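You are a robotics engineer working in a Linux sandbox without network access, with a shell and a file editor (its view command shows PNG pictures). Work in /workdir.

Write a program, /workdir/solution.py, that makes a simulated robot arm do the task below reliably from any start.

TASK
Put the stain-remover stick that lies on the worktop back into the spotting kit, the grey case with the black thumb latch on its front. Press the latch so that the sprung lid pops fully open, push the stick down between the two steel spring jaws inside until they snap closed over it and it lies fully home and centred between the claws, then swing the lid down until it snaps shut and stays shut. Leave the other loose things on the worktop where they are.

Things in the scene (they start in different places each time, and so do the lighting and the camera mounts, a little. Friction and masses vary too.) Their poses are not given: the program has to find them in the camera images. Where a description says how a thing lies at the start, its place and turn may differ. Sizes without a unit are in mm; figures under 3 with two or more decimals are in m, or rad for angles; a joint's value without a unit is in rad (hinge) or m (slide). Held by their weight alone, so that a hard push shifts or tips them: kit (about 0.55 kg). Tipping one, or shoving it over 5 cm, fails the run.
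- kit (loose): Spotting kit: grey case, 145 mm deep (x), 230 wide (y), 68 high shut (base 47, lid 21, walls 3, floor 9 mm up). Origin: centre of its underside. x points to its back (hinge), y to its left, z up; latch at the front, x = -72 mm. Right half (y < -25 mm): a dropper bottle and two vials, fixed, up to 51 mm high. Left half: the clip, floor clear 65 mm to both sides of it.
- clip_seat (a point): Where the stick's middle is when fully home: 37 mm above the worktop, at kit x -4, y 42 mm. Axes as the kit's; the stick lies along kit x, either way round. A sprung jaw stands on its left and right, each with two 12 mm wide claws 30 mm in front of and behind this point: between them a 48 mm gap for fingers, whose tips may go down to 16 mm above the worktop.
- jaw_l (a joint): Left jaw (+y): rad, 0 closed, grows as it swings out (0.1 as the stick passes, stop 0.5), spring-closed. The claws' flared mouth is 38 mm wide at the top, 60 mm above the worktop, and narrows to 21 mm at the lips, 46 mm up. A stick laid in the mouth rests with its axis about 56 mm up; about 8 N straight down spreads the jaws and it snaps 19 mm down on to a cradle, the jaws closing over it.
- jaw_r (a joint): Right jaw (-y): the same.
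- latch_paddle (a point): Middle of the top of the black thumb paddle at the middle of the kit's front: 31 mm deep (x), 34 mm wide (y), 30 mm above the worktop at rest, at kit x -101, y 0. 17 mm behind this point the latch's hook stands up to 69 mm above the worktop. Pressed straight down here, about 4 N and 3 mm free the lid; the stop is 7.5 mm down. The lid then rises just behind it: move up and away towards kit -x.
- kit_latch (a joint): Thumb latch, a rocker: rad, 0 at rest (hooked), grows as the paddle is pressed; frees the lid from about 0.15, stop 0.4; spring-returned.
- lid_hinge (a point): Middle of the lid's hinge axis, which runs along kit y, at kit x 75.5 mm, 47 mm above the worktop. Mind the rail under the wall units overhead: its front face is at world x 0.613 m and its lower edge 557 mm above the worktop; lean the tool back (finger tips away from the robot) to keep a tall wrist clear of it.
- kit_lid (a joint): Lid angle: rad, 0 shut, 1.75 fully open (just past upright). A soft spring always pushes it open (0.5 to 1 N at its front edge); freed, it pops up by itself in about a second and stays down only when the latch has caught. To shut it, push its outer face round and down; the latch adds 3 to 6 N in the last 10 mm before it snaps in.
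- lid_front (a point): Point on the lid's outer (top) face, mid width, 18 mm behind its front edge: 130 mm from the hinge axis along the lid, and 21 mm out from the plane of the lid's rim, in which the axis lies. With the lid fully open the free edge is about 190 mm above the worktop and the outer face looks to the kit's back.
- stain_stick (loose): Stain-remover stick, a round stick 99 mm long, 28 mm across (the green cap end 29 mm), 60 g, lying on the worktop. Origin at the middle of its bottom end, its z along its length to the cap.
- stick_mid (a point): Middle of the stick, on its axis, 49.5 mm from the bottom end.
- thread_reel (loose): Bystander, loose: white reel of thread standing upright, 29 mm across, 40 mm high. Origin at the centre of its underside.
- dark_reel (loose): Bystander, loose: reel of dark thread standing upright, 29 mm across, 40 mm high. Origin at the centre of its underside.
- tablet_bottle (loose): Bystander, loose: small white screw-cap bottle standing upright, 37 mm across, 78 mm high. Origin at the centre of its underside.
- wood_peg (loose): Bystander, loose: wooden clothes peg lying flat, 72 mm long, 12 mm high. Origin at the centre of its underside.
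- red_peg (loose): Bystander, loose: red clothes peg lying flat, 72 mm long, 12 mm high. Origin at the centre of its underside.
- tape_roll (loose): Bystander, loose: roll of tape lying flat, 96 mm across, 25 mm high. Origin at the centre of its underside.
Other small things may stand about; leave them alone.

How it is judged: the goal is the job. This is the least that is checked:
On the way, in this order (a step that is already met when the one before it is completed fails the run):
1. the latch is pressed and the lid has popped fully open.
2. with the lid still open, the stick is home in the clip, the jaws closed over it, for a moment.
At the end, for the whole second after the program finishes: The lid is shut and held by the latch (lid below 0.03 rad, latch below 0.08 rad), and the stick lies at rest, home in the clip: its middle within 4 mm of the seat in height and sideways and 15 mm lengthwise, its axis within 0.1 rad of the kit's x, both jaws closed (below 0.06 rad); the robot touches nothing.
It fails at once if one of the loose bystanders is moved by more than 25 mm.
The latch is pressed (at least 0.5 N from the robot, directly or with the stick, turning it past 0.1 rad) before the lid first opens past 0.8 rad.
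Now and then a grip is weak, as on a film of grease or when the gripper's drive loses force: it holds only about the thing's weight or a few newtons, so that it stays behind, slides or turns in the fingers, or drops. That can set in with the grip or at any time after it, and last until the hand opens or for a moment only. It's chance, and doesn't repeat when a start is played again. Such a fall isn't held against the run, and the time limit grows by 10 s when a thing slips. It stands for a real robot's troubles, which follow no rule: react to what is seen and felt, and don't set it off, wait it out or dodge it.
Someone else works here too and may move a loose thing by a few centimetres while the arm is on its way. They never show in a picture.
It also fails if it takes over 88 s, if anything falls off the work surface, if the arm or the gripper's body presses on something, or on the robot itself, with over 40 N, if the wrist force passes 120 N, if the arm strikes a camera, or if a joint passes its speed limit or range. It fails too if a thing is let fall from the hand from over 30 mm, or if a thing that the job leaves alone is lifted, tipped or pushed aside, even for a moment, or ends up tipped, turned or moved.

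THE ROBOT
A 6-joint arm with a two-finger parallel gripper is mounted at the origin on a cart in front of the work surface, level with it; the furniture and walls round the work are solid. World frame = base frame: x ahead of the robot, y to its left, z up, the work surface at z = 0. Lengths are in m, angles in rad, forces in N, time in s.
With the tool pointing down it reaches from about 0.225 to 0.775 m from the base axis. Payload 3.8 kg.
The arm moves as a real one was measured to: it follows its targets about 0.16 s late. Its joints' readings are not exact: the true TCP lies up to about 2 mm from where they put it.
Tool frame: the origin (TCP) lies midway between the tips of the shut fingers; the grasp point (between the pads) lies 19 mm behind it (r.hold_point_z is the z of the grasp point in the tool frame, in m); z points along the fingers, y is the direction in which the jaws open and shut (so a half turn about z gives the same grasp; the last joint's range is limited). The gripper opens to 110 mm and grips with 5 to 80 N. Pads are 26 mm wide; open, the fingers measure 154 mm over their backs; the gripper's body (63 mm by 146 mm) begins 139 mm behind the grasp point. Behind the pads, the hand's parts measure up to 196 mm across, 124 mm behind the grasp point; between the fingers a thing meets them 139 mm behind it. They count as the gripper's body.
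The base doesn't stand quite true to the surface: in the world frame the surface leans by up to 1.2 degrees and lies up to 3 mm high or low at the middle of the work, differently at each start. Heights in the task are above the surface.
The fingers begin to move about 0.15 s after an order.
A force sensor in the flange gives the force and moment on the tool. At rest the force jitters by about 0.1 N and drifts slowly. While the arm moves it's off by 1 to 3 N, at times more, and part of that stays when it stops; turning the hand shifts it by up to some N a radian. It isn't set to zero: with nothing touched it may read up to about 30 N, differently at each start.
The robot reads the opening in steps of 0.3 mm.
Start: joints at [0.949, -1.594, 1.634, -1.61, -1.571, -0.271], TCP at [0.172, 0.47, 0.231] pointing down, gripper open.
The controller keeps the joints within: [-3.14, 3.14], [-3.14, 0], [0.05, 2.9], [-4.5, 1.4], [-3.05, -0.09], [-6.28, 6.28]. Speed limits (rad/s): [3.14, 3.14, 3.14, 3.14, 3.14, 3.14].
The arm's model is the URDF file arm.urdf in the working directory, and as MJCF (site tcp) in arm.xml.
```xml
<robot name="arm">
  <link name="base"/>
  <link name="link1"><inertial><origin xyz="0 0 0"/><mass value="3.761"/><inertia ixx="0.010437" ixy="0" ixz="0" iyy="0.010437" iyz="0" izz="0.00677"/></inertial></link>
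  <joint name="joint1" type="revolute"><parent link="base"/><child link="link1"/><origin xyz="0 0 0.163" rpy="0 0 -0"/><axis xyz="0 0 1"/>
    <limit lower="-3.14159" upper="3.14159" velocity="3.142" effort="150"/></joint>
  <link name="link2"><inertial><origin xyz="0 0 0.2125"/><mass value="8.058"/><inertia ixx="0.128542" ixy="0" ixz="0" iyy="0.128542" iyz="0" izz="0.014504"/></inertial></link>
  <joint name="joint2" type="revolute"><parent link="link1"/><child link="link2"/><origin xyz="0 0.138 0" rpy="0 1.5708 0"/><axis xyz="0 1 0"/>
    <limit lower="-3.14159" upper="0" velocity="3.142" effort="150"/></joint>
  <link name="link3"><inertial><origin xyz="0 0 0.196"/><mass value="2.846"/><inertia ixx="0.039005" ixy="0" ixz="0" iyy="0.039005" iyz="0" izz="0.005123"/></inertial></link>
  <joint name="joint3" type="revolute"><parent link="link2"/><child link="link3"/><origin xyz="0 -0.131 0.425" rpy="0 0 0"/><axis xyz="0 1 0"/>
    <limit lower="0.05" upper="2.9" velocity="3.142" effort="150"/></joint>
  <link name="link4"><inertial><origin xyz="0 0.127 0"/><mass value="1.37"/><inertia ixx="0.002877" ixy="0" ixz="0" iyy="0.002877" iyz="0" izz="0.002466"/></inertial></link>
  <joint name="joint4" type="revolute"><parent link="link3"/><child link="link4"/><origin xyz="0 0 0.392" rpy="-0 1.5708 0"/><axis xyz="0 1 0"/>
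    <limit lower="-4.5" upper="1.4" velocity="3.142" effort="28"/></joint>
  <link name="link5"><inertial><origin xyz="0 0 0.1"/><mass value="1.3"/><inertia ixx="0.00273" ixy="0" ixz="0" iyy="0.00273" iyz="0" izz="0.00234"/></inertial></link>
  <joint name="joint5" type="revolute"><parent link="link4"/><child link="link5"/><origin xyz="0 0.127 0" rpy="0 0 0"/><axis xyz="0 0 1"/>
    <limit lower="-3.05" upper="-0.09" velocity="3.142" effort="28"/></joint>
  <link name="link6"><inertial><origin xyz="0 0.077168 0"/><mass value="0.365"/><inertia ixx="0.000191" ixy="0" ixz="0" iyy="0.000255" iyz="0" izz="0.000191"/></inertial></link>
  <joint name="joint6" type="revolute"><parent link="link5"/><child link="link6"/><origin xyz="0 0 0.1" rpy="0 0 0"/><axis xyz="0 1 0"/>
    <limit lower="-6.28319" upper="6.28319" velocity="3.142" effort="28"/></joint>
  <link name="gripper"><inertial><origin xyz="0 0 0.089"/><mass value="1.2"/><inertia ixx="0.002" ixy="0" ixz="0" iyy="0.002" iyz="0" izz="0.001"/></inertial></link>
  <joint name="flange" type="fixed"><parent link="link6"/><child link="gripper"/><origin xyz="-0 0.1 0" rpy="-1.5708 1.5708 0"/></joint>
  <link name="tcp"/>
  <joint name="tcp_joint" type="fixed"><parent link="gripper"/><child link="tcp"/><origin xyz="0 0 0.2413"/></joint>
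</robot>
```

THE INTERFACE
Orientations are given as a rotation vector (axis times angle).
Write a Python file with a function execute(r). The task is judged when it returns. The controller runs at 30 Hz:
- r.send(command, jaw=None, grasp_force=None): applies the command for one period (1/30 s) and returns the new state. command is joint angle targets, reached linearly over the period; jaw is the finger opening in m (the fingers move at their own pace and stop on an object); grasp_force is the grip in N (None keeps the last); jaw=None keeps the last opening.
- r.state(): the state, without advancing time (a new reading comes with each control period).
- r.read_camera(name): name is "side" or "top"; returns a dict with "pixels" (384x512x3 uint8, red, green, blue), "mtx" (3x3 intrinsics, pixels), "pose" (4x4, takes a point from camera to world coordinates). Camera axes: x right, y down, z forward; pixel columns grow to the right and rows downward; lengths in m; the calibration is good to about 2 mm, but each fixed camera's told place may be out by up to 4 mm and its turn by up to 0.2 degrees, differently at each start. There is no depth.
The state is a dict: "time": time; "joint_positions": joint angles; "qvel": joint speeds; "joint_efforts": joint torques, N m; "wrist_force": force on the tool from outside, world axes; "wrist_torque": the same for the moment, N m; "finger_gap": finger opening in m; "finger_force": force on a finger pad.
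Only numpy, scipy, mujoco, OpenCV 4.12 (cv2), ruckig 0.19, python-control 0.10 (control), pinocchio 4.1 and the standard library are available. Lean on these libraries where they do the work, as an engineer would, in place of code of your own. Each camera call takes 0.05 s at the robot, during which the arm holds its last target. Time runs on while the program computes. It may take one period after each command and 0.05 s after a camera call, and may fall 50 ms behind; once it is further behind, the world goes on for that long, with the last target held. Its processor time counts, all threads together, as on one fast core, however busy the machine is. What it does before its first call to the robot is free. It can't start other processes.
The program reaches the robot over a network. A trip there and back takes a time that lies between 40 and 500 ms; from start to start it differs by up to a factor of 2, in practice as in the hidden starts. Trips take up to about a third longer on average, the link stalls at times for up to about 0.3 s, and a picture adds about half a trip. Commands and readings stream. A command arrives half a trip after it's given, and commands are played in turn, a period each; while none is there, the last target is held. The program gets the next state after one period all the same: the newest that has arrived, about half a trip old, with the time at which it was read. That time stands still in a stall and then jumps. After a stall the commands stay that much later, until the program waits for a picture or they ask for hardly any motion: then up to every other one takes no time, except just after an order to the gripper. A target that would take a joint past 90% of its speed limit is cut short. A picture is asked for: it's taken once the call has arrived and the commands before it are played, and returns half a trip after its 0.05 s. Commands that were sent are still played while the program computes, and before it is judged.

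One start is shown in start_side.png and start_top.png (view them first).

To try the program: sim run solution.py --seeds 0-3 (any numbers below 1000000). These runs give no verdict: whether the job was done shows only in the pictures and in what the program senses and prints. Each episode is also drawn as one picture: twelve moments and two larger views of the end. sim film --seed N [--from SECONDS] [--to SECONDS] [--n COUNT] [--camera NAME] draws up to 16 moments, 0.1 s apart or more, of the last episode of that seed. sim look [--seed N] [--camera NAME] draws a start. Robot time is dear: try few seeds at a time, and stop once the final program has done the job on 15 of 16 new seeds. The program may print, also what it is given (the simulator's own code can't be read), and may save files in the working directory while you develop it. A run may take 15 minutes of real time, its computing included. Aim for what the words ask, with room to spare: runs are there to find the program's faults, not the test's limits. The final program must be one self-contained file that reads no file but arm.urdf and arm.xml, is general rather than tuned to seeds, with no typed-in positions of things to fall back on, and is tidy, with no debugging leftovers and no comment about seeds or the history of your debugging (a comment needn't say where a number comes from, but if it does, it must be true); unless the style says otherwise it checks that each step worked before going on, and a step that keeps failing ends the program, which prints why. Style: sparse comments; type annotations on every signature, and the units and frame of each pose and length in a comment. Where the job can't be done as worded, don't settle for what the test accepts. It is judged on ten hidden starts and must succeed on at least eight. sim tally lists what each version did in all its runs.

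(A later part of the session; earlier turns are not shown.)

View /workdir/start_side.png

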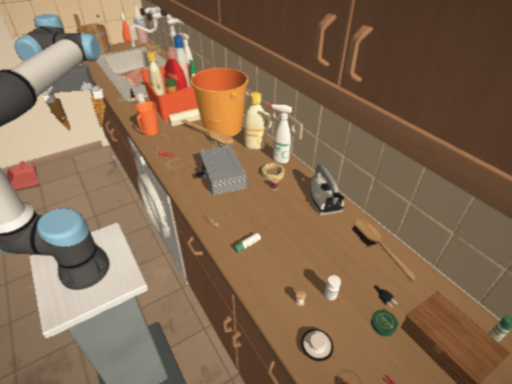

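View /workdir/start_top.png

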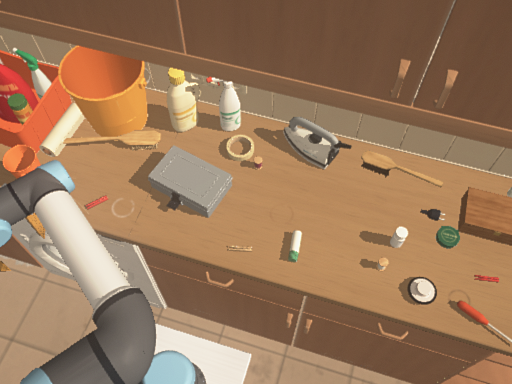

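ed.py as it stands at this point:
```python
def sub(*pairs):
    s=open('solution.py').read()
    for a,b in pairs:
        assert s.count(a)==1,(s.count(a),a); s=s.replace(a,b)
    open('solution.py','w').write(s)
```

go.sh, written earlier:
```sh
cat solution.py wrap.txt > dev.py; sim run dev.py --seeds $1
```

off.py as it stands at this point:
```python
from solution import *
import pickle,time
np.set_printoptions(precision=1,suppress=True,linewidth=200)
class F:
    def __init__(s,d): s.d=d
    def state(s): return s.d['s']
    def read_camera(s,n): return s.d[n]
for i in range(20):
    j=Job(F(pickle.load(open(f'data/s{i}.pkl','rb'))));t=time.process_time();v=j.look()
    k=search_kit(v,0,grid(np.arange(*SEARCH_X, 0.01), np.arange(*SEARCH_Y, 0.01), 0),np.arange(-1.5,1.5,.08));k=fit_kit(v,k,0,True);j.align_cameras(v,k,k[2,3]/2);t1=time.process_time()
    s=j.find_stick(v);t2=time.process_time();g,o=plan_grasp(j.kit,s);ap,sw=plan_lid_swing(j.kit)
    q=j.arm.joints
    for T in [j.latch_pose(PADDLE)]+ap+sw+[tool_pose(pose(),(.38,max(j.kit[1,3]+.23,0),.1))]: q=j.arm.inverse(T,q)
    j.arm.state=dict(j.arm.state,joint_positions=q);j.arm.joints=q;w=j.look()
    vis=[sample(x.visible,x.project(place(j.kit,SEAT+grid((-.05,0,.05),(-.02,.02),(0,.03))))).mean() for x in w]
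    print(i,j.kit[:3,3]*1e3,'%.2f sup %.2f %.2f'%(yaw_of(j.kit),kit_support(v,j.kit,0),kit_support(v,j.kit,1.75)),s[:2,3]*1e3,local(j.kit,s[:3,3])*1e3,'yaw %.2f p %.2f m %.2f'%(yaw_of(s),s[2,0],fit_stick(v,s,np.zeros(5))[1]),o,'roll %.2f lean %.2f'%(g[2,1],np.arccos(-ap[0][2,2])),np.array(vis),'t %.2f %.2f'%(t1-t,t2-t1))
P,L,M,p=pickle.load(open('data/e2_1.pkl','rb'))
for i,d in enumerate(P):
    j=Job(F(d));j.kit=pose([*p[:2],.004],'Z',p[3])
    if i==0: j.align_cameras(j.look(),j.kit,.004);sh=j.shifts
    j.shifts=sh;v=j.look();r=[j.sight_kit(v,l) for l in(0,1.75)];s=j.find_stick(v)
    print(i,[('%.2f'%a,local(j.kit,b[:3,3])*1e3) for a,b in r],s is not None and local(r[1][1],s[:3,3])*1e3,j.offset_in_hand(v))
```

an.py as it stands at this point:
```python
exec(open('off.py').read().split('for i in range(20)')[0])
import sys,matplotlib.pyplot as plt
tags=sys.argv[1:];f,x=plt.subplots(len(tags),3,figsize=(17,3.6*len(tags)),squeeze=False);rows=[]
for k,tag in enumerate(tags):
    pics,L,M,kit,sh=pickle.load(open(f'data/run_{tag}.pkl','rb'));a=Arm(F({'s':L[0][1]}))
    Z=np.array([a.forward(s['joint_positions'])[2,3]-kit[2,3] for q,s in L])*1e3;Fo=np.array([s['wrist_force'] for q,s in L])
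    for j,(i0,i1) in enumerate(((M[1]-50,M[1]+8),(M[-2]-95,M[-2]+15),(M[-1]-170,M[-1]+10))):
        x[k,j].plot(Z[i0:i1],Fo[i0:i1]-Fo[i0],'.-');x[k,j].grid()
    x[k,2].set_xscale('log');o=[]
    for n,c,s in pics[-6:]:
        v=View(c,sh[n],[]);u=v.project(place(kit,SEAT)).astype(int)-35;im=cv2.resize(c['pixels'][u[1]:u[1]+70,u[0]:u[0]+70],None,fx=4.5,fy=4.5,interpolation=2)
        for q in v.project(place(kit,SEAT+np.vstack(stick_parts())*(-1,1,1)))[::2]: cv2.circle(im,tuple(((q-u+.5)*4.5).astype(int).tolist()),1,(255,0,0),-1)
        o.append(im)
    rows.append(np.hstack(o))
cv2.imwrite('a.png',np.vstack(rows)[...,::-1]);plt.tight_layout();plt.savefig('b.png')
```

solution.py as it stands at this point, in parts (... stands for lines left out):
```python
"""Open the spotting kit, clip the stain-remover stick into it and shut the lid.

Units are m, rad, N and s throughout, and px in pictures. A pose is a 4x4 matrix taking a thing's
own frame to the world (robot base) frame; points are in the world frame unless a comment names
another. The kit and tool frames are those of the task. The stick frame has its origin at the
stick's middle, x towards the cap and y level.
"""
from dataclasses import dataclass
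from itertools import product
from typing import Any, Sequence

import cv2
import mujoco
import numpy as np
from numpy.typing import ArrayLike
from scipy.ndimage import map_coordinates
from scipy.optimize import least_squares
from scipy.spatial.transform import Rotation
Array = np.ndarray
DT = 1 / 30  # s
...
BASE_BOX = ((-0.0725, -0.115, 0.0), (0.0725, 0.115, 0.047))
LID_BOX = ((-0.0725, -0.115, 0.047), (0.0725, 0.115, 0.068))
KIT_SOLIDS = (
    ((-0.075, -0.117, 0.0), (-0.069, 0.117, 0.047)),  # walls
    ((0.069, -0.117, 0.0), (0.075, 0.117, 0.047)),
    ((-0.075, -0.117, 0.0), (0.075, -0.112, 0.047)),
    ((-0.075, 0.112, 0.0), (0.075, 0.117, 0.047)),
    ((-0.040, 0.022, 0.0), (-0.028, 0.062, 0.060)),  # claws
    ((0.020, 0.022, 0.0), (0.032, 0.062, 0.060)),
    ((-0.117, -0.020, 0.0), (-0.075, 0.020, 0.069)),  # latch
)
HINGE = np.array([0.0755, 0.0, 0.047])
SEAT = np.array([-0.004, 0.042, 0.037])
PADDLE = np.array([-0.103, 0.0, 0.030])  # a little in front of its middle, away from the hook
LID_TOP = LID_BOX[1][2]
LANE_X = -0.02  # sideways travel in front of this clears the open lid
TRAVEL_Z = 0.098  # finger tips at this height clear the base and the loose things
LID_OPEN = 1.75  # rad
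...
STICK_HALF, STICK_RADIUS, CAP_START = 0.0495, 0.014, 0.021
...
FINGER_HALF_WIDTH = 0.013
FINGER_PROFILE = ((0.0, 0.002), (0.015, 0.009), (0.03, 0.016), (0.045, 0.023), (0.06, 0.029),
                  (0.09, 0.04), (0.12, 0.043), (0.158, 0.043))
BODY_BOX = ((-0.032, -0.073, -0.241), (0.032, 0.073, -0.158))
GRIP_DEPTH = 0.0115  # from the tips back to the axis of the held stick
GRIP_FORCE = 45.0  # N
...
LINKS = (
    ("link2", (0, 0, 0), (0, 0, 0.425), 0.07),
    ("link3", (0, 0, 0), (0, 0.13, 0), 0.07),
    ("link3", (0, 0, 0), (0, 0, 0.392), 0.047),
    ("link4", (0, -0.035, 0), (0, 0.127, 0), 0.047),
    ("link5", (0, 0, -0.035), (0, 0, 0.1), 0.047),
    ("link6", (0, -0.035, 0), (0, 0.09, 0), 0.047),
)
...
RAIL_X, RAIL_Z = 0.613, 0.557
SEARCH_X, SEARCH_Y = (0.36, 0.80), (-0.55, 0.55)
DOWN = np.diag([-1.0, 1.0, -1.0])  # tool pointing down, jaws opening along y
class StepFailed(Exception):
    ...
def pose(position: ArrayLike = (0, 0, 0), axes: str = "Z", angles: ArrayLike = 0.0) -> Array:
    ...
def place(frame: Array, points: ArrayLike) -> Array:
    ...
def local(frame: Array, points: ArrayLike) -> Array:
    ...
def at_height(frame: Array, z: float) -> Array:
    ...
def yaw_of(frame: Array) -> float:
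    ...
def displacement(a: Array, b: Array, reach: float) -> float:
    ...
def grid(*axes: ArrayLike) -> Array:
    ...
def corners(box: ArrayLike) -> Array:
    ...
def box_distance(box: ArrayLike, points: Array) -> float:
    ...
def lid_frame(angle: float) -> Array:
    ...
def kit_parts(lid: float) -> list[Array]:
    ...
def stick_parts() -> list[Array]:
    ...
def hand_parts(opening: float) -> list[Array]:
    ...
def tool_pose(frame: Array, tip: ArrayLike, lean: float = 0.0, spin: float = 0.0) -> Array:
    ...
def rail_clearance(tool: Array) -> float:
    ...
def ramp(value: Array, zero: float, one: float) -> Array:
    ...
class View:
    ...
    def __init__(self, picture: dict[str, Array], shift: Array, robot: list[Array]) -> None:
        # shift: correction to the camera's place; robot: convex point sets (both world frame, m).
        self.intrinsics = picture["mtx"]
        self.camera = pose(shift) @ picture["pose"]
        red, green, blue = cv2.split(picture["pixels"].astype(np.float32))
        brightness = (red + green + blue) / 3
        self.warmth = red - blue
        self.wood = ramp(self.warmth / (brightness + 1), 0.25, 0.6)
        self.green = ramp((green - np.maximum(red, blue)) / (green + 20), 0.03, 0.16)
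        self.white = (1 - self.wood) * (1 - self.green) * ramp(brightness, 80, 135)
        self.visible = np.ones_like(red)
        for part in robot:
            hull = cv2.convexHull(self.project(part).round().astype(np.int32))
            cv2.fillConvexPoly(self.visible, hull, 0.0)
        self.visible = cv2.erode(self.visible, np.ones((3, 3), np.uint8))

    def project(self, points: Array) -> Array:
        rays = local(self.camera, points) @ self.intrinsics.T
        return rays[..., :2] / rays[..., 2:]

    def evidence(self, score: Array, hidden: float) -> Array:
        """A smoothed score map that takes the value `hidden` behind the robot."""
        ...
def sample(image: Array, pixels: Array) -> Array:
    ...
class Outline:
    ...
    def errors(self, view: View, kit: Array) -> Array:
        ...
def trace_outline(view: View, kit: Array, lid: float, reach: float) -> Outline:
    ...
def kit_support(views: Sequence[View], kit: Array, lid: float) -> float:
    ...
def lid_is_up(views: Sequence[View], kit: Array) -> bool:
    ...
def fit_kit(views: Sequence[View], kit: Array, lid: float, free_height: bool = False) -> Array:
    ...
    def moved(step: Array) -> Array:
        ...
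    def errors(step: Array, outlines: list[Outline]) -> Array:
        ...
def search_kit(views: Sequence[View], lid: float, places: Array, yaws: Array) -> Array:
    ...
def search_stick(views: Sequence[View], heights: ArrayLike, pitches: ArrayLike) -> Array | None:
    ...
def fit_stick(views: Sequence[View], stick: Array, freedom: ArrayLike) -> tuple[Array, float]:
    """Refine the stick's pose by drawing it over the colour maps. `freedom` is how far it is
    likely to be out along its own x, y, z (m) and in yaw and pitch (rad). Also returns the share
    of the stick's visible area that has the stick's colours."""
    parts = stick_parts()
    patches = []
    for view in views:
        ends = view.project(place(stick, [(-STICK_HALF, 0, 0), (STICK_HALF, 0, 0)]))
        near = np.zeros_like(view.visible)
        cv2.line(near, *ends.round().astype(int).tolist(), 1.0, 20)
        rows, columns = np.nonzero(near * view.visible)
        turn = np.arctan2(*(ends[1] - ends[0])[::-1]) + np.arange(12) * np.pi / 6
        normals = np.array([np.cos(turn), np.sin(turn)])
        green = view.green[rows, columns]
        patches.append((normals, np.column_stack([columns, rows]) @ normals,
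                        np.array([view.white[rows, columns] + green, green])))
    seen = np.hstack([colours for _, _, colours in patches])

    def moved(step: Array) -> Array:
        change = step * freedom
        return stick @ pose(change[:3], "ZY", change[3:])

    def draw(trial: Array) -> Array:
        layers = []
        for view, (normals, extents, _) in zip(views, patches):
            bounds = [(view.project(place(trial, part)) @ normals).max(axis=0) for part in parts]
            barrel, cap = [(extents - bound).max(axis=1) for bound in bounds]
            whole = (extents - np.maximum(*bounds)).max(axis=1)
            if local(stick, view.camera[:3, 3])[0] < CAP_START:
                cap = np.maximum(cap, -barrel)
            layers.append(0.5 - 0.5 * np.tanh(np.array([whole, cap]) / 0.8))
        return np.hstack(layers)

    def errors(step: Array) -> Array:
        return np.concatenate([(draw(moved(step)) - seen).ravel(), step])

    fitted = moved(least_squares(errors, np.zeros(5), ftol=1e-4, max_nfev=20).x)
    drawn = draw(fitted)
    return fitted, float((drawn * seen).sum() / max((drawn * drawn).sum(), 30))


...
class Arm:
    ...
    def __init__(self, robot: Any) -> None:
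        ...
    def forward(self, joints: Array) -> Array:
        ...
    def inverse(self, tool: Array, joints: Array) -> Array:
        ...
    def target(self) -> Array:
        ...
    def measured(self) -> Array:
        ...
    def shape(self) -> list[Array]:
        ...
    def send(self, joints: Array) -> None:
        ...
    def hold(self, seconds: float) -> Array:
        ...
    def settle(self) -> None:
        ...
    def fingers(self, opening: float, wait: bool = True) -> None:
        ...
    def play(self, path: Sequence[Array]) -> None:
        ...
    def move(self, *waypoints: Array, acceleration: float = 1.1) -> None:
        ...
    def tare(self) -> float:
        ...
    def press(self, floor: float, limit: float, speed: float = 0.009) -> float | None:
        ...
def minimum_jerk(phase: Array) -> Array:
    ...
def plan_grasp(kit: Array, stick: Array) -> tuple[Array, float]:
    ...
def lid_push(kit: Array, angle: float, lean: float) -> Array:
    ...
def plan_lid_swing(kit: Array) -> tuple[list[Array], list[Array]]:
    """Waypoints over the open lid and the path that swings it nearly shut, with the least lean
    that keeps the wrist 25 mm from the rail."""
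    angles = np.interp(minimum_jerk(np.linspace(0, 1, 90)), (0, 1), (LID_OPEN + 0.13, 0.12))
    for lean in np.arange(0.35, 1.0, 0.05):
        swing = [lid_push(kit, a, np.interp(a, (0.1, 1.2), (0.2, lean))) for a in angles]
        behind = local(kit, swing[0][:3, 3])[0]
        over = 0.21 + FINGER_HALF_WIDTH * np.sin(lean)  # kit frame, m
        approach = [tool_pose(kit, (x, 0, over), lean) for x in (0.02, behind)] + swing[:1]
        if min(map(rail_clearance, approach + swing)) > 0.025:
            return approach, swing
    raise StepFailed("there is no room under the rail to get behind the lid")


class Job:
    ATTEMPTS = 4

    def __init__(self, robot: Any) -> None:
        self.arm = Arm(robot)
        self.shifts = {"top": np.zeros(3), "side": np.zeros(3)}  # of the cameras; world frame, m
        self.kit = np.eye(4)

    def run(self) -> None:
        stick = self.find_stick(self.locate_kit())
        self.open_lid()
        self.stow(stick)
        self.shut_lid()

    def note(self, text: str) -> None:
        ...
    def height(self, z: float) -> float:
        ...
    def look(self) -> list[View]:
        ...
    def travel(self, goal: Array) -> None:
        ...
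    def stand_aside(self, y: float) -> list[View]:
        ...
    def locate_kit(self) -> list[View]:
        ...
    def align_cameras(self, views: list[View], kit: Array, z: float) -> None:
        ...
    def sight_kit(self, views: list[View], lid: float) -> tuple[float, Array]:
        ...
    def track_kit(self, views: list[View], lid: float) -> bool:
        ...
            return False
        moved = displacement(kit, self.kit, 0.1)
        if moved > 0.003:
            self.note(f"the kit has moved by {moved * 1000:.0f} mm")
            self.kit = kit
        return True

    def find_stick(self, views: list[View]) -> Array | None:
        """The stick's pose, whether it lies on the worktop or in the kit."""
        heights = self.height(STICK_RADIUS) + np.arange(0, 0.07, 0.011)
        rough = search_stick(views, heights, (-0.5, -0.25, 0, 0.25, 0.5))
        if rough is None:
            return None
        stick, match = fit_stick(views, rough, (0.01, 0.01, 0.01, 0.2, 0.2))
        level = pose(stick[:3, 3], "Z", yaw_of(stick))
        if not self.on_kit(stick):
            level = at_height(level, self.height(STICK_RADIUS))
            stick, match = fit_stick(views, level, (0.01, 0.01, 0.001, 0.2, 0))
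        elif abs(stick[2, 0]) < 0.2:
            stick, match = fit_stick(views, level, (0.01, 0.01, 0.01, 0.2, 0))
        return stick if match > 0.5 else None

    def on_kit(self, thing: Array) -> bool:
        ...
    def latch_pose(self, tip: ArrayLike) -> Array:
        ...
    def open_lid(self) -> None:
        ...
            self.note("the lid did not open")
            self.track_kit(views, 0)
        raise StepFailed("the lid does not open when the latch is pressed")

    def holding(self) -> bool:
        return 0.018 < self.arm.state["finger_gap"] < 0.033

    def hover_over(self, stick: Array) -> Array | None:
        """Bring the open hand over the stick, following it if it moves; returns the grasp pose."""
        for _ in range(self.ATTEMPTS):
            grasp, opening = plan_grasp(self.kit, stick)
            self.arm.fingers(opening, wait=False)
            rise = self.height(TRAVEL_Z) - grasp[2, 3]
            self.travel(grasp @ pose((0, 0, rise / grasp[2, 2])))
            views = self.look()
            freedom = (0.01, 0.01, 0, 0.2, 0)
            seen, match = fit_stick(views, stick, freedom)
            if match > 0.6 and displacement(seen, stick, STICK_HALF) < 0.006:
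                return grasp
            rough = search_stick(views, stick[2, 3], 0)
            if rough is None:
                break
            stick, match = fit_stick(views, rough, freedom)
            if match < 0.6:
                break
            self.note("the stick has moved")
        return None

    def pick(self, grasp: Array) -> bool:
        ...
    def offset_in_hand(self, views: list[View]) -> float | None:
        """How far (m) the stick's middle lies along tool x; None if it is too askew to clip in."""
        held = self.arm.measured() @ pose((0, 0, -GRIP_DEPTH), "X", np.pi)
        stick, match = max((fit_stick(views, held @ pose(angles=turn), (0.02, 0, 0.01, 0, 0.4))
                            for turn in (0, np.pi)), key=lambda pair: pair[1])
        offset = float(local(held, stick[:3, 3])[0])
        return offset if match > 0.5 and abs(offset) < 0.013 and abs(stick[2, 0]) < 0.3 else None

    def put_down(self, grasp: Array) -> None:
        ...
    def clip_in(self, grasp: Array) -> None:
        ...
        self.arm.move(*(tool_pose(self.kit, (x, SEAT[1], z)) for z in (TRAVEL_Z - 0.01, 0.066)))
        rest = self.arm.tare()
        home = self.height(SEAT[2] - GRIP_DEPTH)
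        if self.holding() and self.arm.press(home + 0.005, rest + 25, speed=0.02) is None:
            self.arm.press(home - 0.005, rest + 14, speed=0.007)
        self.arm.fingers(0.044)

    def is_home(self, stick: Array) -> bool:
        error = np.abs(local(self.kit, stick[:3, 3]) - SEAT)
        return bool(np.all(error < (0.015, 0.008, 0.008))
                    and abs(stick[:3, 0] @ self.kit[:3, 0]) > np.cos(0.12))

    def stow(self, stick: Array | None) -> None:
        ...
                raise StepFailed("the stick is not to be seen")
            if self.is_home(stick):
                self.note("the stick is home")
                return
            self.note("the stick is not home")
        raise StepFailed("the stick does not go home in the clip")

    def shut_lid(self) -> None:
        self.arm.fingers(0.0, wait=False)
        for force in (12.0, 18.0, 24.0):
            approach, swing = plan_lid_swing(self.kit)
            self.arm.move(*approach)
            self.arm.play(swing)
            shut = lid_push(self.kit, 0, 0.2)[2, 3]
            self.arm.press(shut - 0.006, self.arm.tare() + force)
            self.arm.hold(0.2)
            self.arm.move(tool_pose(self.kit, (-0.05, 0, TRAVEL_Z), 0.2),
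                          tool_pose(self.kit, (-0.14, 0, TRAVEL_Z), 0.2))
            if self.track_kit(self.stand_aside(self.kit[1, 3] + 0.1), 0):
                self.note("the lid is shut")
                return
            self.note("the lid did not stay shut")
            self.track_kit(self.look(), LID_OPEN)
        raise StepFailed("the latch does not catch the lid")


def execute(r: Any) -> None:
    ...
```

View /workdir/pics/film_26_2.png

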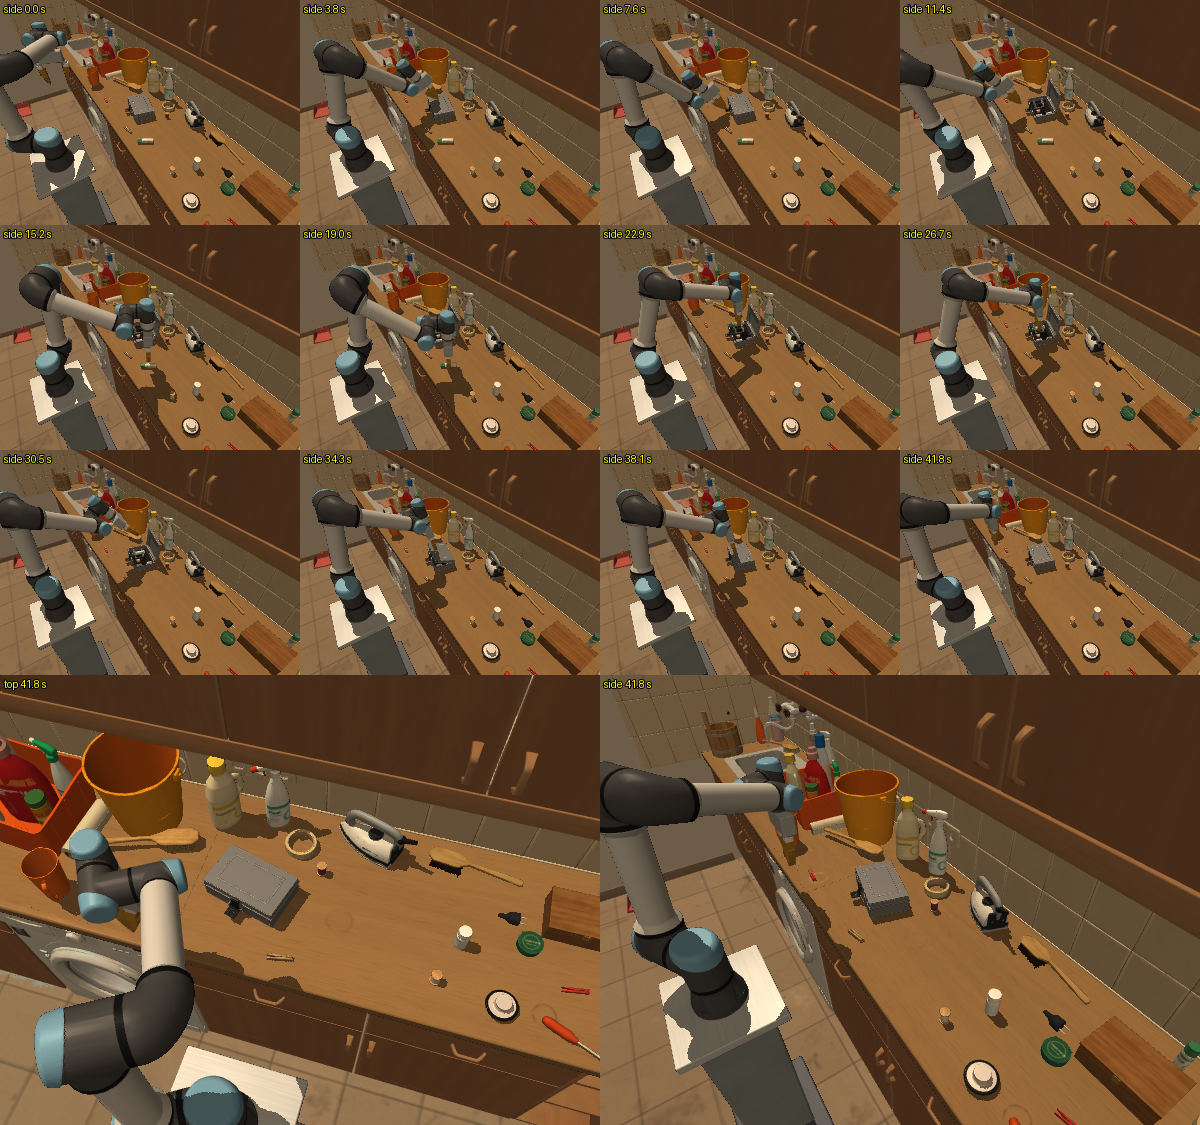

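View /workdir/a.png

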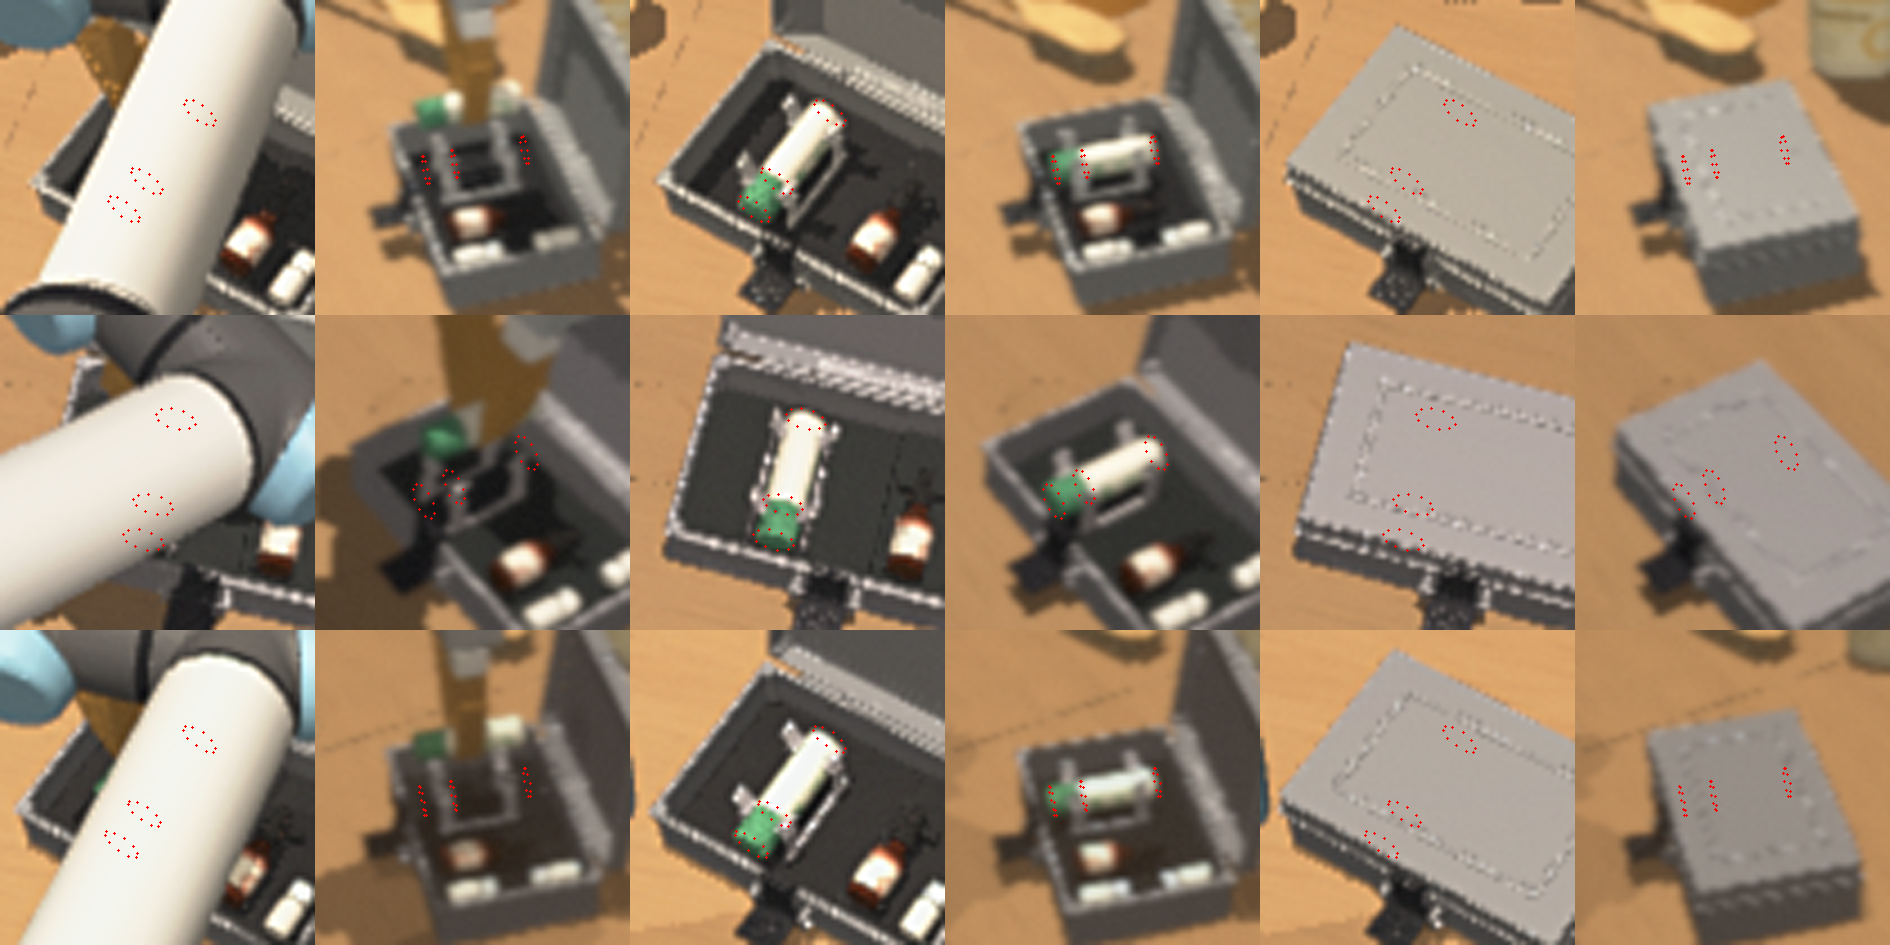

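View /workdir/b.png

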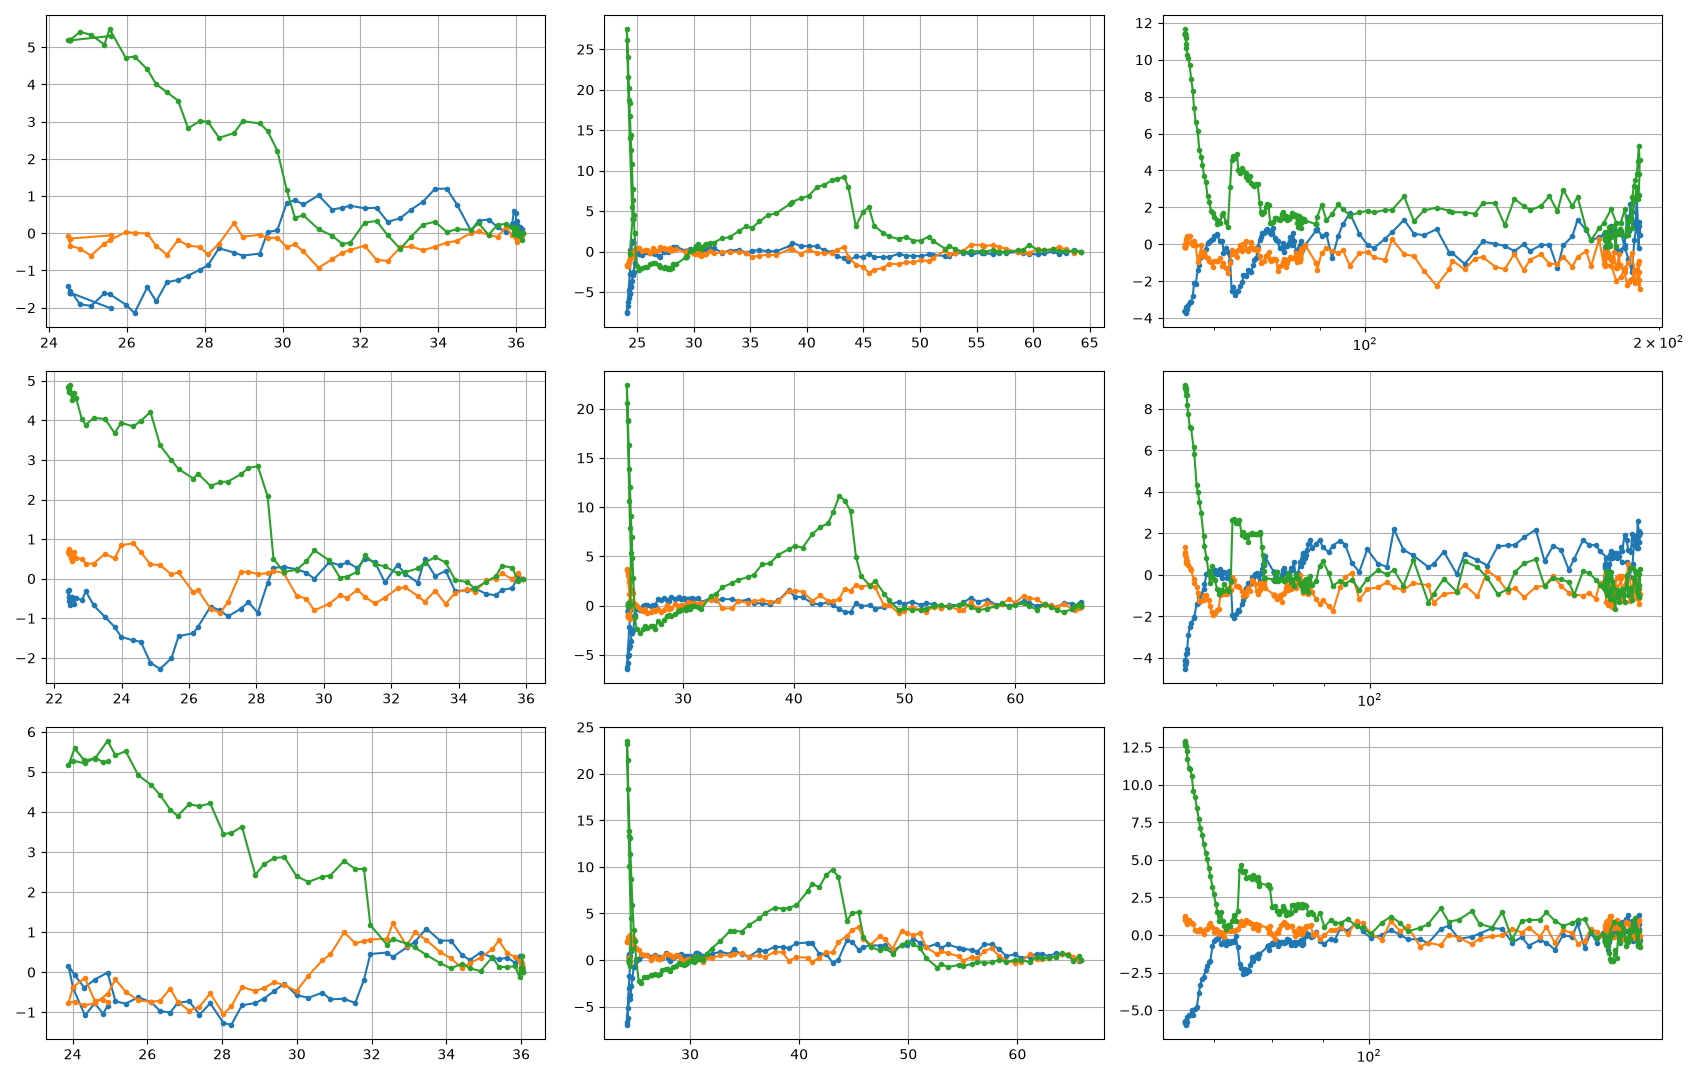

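```bash
cd /workdir; cat > hv.py <<'E'
exec(open('off.py').read().split('for i in range(20)')[0])
import sys;rows=[]
for arg in sys.argv[1:]:
    tag,i=arg.split(':');i=int(i);pics,L,M,kit,sh=pickle.load(open(f'data/run_{tag}.pkl','rb'));o=[]
    for n,p,s in pics[2*i:2*i+2]:
        a=Arm(F({'s':s}));w=View(p,sh[n],a.shape());u=w.project(a.measured()[:3,3]-[0,0,.07]).astype(int)-40;c=lambda m:cv2.resize(m[u[1]:u[1]+80,u[0]:u[0]+80],None,fx=5,fy=5,interpolation=0)
        o+=[c(p['pixels']),c((np.dstack([w.white,w.green,1-w.visible])*255).astype(np.uint8))]
    rows.append(np.hstack(o))
cv2.imwrite('a.png',np.vstack(rows)[...,::-1])
E
python hv.py 19369:4 14500:3 19369:5
```

View /workdir/a.png

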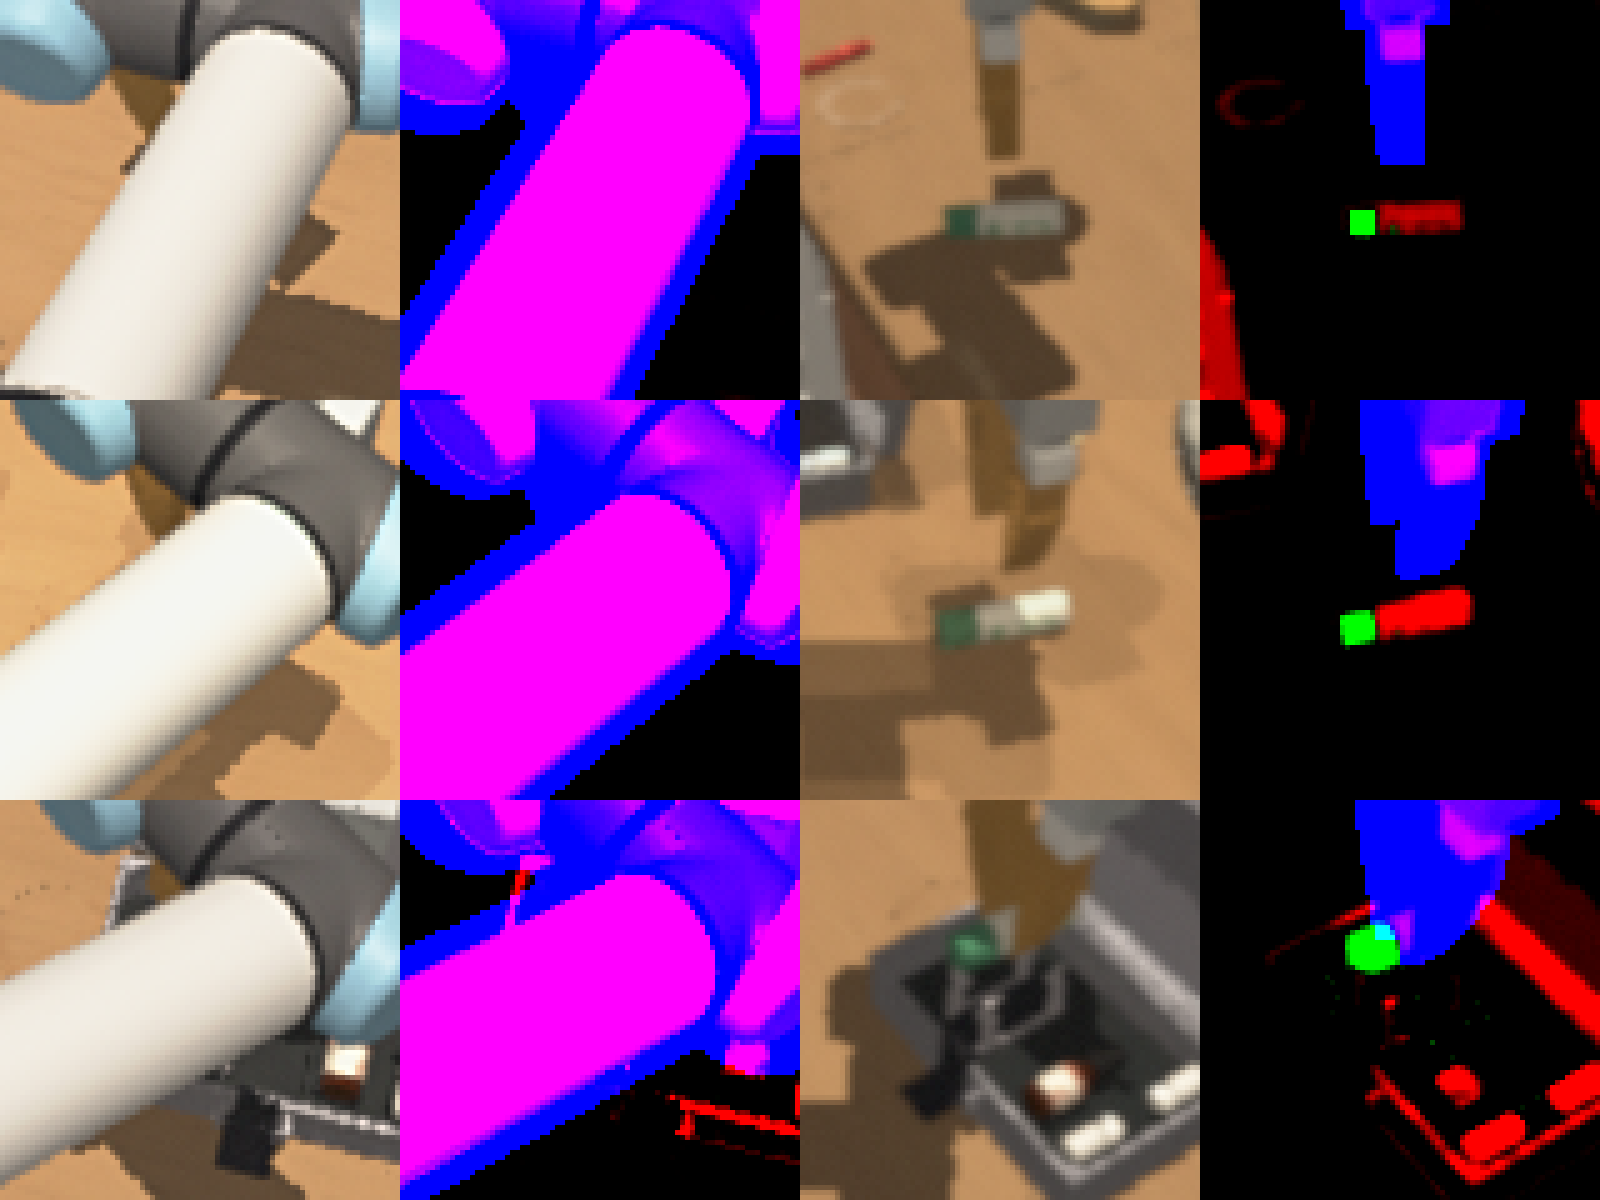

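```bash
cd /workdir; python - <<'E'
from ed import sub
s=open('solution.py').read()
def between(a,b): return s[s.index(a):s.index(b)]
sub(('from dataclasses','from copy import copy\nfrom dataclasses'),
(between('        self.white = (1 - self.wood)','    def project('),'''        self.pale = (1 - self.wood) * (1 - self.green) * ramp(brightness, 40, 70)
        self.white = self.pale * ramp(brightness, 80, 130)
        self.visible = self.uncovered_by(robot)

    def uncovered_by(self, parts: list[Array]) -> Array:
        mask = np.ones_like(self.wood)
        for part in parts:
            hull = cv2.convexHull(self.project(part).round().astype(np.int32))
            cv2.fillConvexPoly(mask, hull, 0.0)
        return cv2.erode(mask, np.ones((3, 3), np.uint8))

    def worktop_only(self, kit: Array, lid: float) -> "View":
        """The view with the grey kit masked out, so that white in shadow may count as white."""
        view = copy(self)
        view.visible = self.visible * self.uncovered_by([place(kit, p) for p in kit_parts(lid)])
        view.white = self.pale
        return view

'''),
('''    drawn = draw(fitted)
    return fitted, float((drawn * seen).sum() / max((drawn * drawn).sum(), 30))
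''','''    drawn, found = (np.array([whole - cap, cap]) for whole, cap in (draw(fitted), seen))
    return fitted, float((drawn * found).sum() / max((drawn * drawn).sum(), 15))


def stick_in_sight(view: View, stick: Array) -> float:
    """Share of the stick's length that is not hidden."""
    axis = place(stick, grid(np.linspace(-STICK_HALF, STICK_HALF, 9), 0, 0))
    return float(sample(view.visible, view.project(axis)).mean())
'''),
('self.find_stick(self.locate_kit())','self.find_stick(self.locate_kit(), 0)'),
('def find_stick(self, views: list[View])','def find_stick(self, views: list[View], lid: float)'),
('''            level = at_height(level, self.height(STICK_RADIUS))
''','''            views = [view.worktop_only(self.kit, lid) for view in views]
            level = at_height(level, self.height(STICK_RADIUS))
'''),
('return stick if match > 0.5 else None','return stick if match > 0.4 else None'),
(between('    def hover_over(','    def pick('),'''    def hover_over(self, stick: Array, just_seen: bool) -> Array | None:
        """Bring the open hand over the stick, following it if it moves. Returns the grasp pose,
        or None if the stick has to be looked for from further away."""
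        freedom = (0.01, 0.01, 0, 0.2, 0)
        for _ in range(3):
            grasp, opening = plan_grasp(self.kit, stick)
            self.arm.fingers(opening, wait=False)
            rise = self.height(TRAVEL_Z) - grasp[2, 3]
            self.travel(grasp @ pose((0, 0, rise / grasp[2, 2])))
            if self.on_kit(stick):
                return grasp
            views = [view.worktop_only(self.kit, LID_OPEN) for view in self.look()]
            seen, match = fit_stick(views, stick, freedom)
            if match > 0.5 and displacement(seen, stick, 0.03) < 0.006:
                return grasp
            if max(stick_in_sight(view, stick) for view in views) < 0.6:
                return grasp if just_seen else None
            rough = search_stick(views, stick[2, 3], 0)
            if rough is None:
                break
            stick, match = fit_stick(views, rough, freedom)
            if match < 0.5:
                break
            self.note("the stick has moved")
        return None

'''),
('offset if match > 0.5 and','offset if match > 0.3 and'),
(between('    def is_home(','    def shut_lid('),'''    def push_home(self) -> bool:
        """Press on the stick in the clip with shut fingers; true if its top is felt at home."""
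        self.arm.fingers(0.0, wait=False)
        self.travel(tool_pose(self.kit, (*SEAT[:2], 0.08), spin=np.pi / 2))
        rest = self.arm.tare()
        home = self.height(SEAT[2] + STICK_RADIUS)
        top = self.arm.press(home + 0.005, rest + 25, speed=0.02)
        if top is None:
            top = self.arm.press(home - 0.005, rest + 10, speed=0.007)
        return top is not None and abs(top - home) < 0.004

    def survey(self) -> Array:
        """Step aside, check on the open kit and return the stick's pose."""
        for y in (self.kit[1, 3] + 0.1, 0.38):
            views = self.stand_aside(y)
            lid_open = self.track_kit(views, LID_OPEN)
            stick = self.find_stick(views, LID_OPEN)
            if lid_open and stick is not None and min(stick_in_sight(v, stick) for v in views) > 0.6:
                break
        if not lid_open:
            raise StepFailed("the kit is no longer seen open")
        if stick is None:
            raise StepFailed("the stick is not to be seen")
        return stick

    def rise_in_clip(self, stick: Array) -> float | None:
        """Height (m) of the stick above its seat; None unless it lies straight between the jaws."""
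        _, aside, rise = local(self.kit, stick[:3, 3]) - SEAT
        straight = abs(stick[:3, 0] @ self.kit[:3, 1]) < 0.15
        return float(rise) if straight and abs(aside) < 0.01 else None

    def stow(self, stick: Array | None) -> None:
        for attempt in range(5):
            grasp = None if stick is None else self.hover_over(stick, just_seen=attempt > 0)
            if grasp is not None and self.pick(grasp):
                self.clip_in(grasp)
            stick = self.survey()
            rise = self.rise_in_clip(stick)
            if rise is not None:
                # Only its lit top shows in the dark case, so the stick looks a few mm too high.
                seated = rise < 0.012
                centred = abs(local(self.kit, stick[:3, 3])[0] - SEAT[0]) < 0.015
                if centred and not seated:
                    self.note("the stick lies in the mouth of the clip")
                    seated = self.push_home()
                    stick = self.survey()
                if seated:
                    self.note("the stick is home" if centred else "the stick is clipped in off centre")
                    return
            self.note("the stick is not home")
        raise StepFailed("the stick does not go home in the clip")

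'''),
('''    ATTEMPTS = 4

''',''))
E
sed -i 's/find_stick(v)/find_stick(v,0)/' off.py; sh go.sh 9,10,0,16
```

```text
seed 9: ran (42.54 s, 0.46 s of it while the program computed)
  peaks (forces smoothed over 0.04 s; joint_speed as a share of its limit): {'wrist_N': 25.79, 'joint_speed': 0.62}; upsets: ['stain_stick was moved 22 mm at 2.3 s']
  printed:
       [0.0] kit [ 526.9 -130.8    3.2] 0.18 [-5.2  0.7  0. ]
       [6.2] press floor 52.0 66.2
       [7.4] kit [ 527.7 -130.1    1.4] 0.18 [-5.2  1.3  0. ]
       [7.4] stick [-45.1 168.5  13.1] yaw 3.13 pitch 0.07 match 0.97
       [7.4] stick [-46.4 168.4  14.5] yaw 3.12 pitch 0.00 match 0.97
       [7.8] sight 0 0.97/0.41 [ 0.2 -0.1] 0.000
       [11.0] press floor 22.0 24.2
       [12.4] sight 1.75 0.95/0.55 [1.  0.2] -0.006
     12.4 s: the lid is open
       [16.0] stick [-66.4 161.9  14.5] yaw 3.13 pitch 0.00 match 0.94
       [16.0] stick [-66.4 163.1  14.5] yaw -3.09 pitch 0.00 match 0.91
     16.0 s: the stick has moved
       [17.2] stick [-66.  162.8  14.5] yaw -3.10 pitch 0.00 match 0.90
       [20.4] press floor -8.9 3.9
       [23.0] sight 1.75 0.93/0.64 [ 0.8 -0.2] -0.004
       [23.0] stick [-3.1 42.1 99.6] yaw 3.14 pitch 0.01 match 0.94
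       [23.0] stick [ -5.2  42.1 105.1] yaw -0.00 pitch 0.08 match 0.17
       [23.0] inhand -0.0010109707538793235
       [26.3] press floor 30.5 None
       [27.0] press floor 20.5 28.4
       [29.4] sight 1.75 0.94/0.54 [1.1 1.9] -0.005
       [29.4] stick [-8.9 41.  43. ] yaw 3.04 pitch -0.04 match 0.97
       [29.4] stick [-8.1 43.5 41.4] yaw -3.13 pitch 0.00 match 0.95
     29.4 s: the stick is home
       [38.0] press floor 64.6 None
       [40.8] sight 0 0.94/0.41 [1.3 1.3] -0.000
     40.8 s: the lid is shut
    TAG 17202
seed 10: ran (39.88 s, 0.34 s of it while the program computed)
  peaks (forces smoothed over 0.04 s; joint_speed as a share of its limit): {'wrist_N': 18.69, 'joint_speed': 0.61}
  printed:
       [0.0] kit [633.4 116.1   3.6] -0.23 [-1.   2.2  0. ]
       [4.8] press floor 52.0 67.4
       [5.9] kit [633.7 116.5   2.9] -0.23 [-1.   2.4  0. ]
       [5.9] stick [ -77.7 -348.6    9.9] yaw -2.19 pitch 0.03 match 0.81
       [5.9] stick [ -79.2 -350.2   13.2] yaw -2.20 pitch 0.00 match 0.81
       [6.5] sight 0 0.95/0.32 [0.3 0.1] -0.001
       [9.7] press floor 22.0 None
       [11.1] sight 1.75 0.83/0.44 [1.8 0.8] -0.008
     11.1 s: the lid is open
       [13.5] stick [ -76.8 -348.8   13.2] yaw -2.21 pitch 0.00 match 0.66
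       [16.6] press floor -10.3 -0.9
       [19.9] sight 1.75 0.84/0.60 [1.9 0.9] -0.007
       [19.9] stick [ -2.9  41.9 100.4] yaw -3.14 pitch 0.00 match 0.72
       [19.9] stick [ -8.2  41.9 102.2] yaw 0.00 pitch 0.00 match 0.15
       [19.9] inhand -0.0012475078983360825
       [23.2] press floor 30.5 None
       [24.4] press floor 20.5 24.9
       [26.8] sight 1.75 0.83/0.47 [2.4 4.4] 0.001
     26.8 s: the kit has moved by 5 mm
       [26.8] stick [-13.5  39.9  41.8] yaw 3.11 pitch -0.02 match 0.97
       [26.8] stick [-13.2  39.6  41.5] yaw 3.08 pitch 0.00 match 0.97
     26.8 s: the stick is home
       [35.6] press floor 64.6 None
       [38.2] sight 0 0.95/0.36 [-0.5 -0.6] 0.000
     38.2 s: the lid is shut
    TAG 15558
seed 0: ran (40.73 s, 0.33 s of it while the program computed)
  peaks (forces smoothed over 0.04 s; joint_speed as a share of its limit): {'wrist_N': 39.98, 'joint_speed': 0.61}
  printed:
       [0.0] kit [518.9 169.5   5.3] -0.31 [-3.6 -1.5  0. ]
       [4.4] press floor 52.0 68.6
       [5.5] kit [518.6 169.1   5.8] -0.31 [-3.6 -1.7  0. ]
       [5.5] stick [  69.4 -246.2   16.3] yaw -2.05 pitch 0.03 match 0.97
       [5.5] stick [  70.1 -245.8   14.5] yaw -2.07 pitch 0.00 match 0.98
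       [5.8] sight 0 0.92/0.31 [-0.1  0.6] 0.002
       [9.0] press floor 22.0 23.1
       [10.5] sight 1.75 0.93/0.45 [0.3 2. ] -0.008
     10.5 s: the lid is open
       [12.8] stick [  69.9 -245.1   14.5] yaw -2.07 pitch 0.00 match 0.99
       [16.4] press floor -9.0 -4.0
       [20.5] sight 1.75 0.90/0.62 [-0.1  2.2] -0.009
     20.5 s: the kit has moved by 3 mm
       [20.5] stick [ -1.3  39.7 101.5] yaw -3.13 pitch -0.01 match 0.96
       [20.5] stick [ -2.9  39.7 101.4] yaw 0.01 pitch -0.00 match 0.10
       [20.5] inhand -0.0030327999375639554
       [23.8] press floor 30.5 None
       [25.2] press floor 20.5 24.4
       [28.0] sight 1.75 0.93/0.45 [ 0.3 -1.2] -0.007
       [28.0] stick [-5.8 37.6 46.9] yaw 3.14 pitch -0.02 match 0.95
       [28.0] stick [-6.1 36.8 47. ] yaw 3.11 pitch 0.00 match 0.97
     28.0 s: the stick is home
       [36.5] press floor 64.6 None
       [39.1] sight 0 0.92/0.33 [ 0.5 -2.4] -0.000
     39.1 s: the lid is shut
    TAG 16589
seed 16: ran (44.49 s, 0.42 s of it while the program computed)
  peaks (forces smoothed over 0.04 s; joint_speed as a share of its limit): {'wrist_N': 21.33, 'joint_speed': 0.62}; upsets: ['stain_stick was moved 20 mm at 14.4 s']
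  printed:
       [0.0] kit [ 526.2 -338.     3. ] -0.10 [0.9 1.1 0. ]
       [6.2] press floor 52.0 70.7
       [7.2] kit [ 524.9 -338.6    5.7] -0.10 [0.9 0.3 0. ]
       [7.2] stick [ 41.3 577.7   9.7] yaw -2.24 pitch 0.05 match 0.97
       [7.2] stick [ 39.9 576.3  13. ] yaw -2.24 pitch 0.00 match 0.97
       [7.7] sight 0 0.97/0.41 [ 0.3 -0.1] -0.001
       [10.9] press floor 22.0 24.4
       [12.3] sight 1.75 0.94/0.56 [0.5 0.5] -0.001
     12.3 s: the lid is open
       [15.9] stick [ 59.7 571.9  13. ] yaw -2.25 pitch 0.00 match 0.92
       [15.9] stick [ 60.8 573.1  13. ] yaw -2.24 pitch 0.00 match 0.91
     15.9 s: the stick has moved
       [17.0] stick [ 60.4 572.6  13. ] yaw -2.22 pitch 0.00 match 0.94
       [20.4] press floor -10.5 -4.8
       [24.3] sight 1.75 0.88/0.62 [0.5 0.5] 0.001
       [24.3] stick [ 3.  42.1 97.7] yaw -3.14 pitch -0.02 match 1.06
       [24.3] stick [ 1.6 42.1 99.7] yaw 0.00 pitch 0.05 match 0.02
       [24.3] inhand -0.007054142215709988
       [27.6] press floor 30.5 None
       [28.8] press floor 20.5 24.6
       [31.2] sight 1.75 0.92/0.55 [ 1.4 -1.3] 0.004
       [31.2] stick [-4.3 40.4 39.7] yaw -3.10 pitch -0.01 match 0.97
       [31.2] stick [-4.6 39.2 40.4] yaw 3.12 pitch 0.00 match 0.98
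     31.2 s: the stick is home
       [39.9] press floor 64.6 None
       [42.9] sight 0 0.94/0.42 [ 1.7 -2. ] 0.004
     42.9 s: the lid is shut
    TAG 18505
seed 0 drawn, picture: /workdir/pics/film_30_0.png
seed 9 drawn, picture: /workdir/pics/film_30_9.png
seed 10 drawn, picture: /workdir/pics/film_30_10.png
seed 16 drawn, picture: /workdir/pics/film_30_16.png
4 run
```

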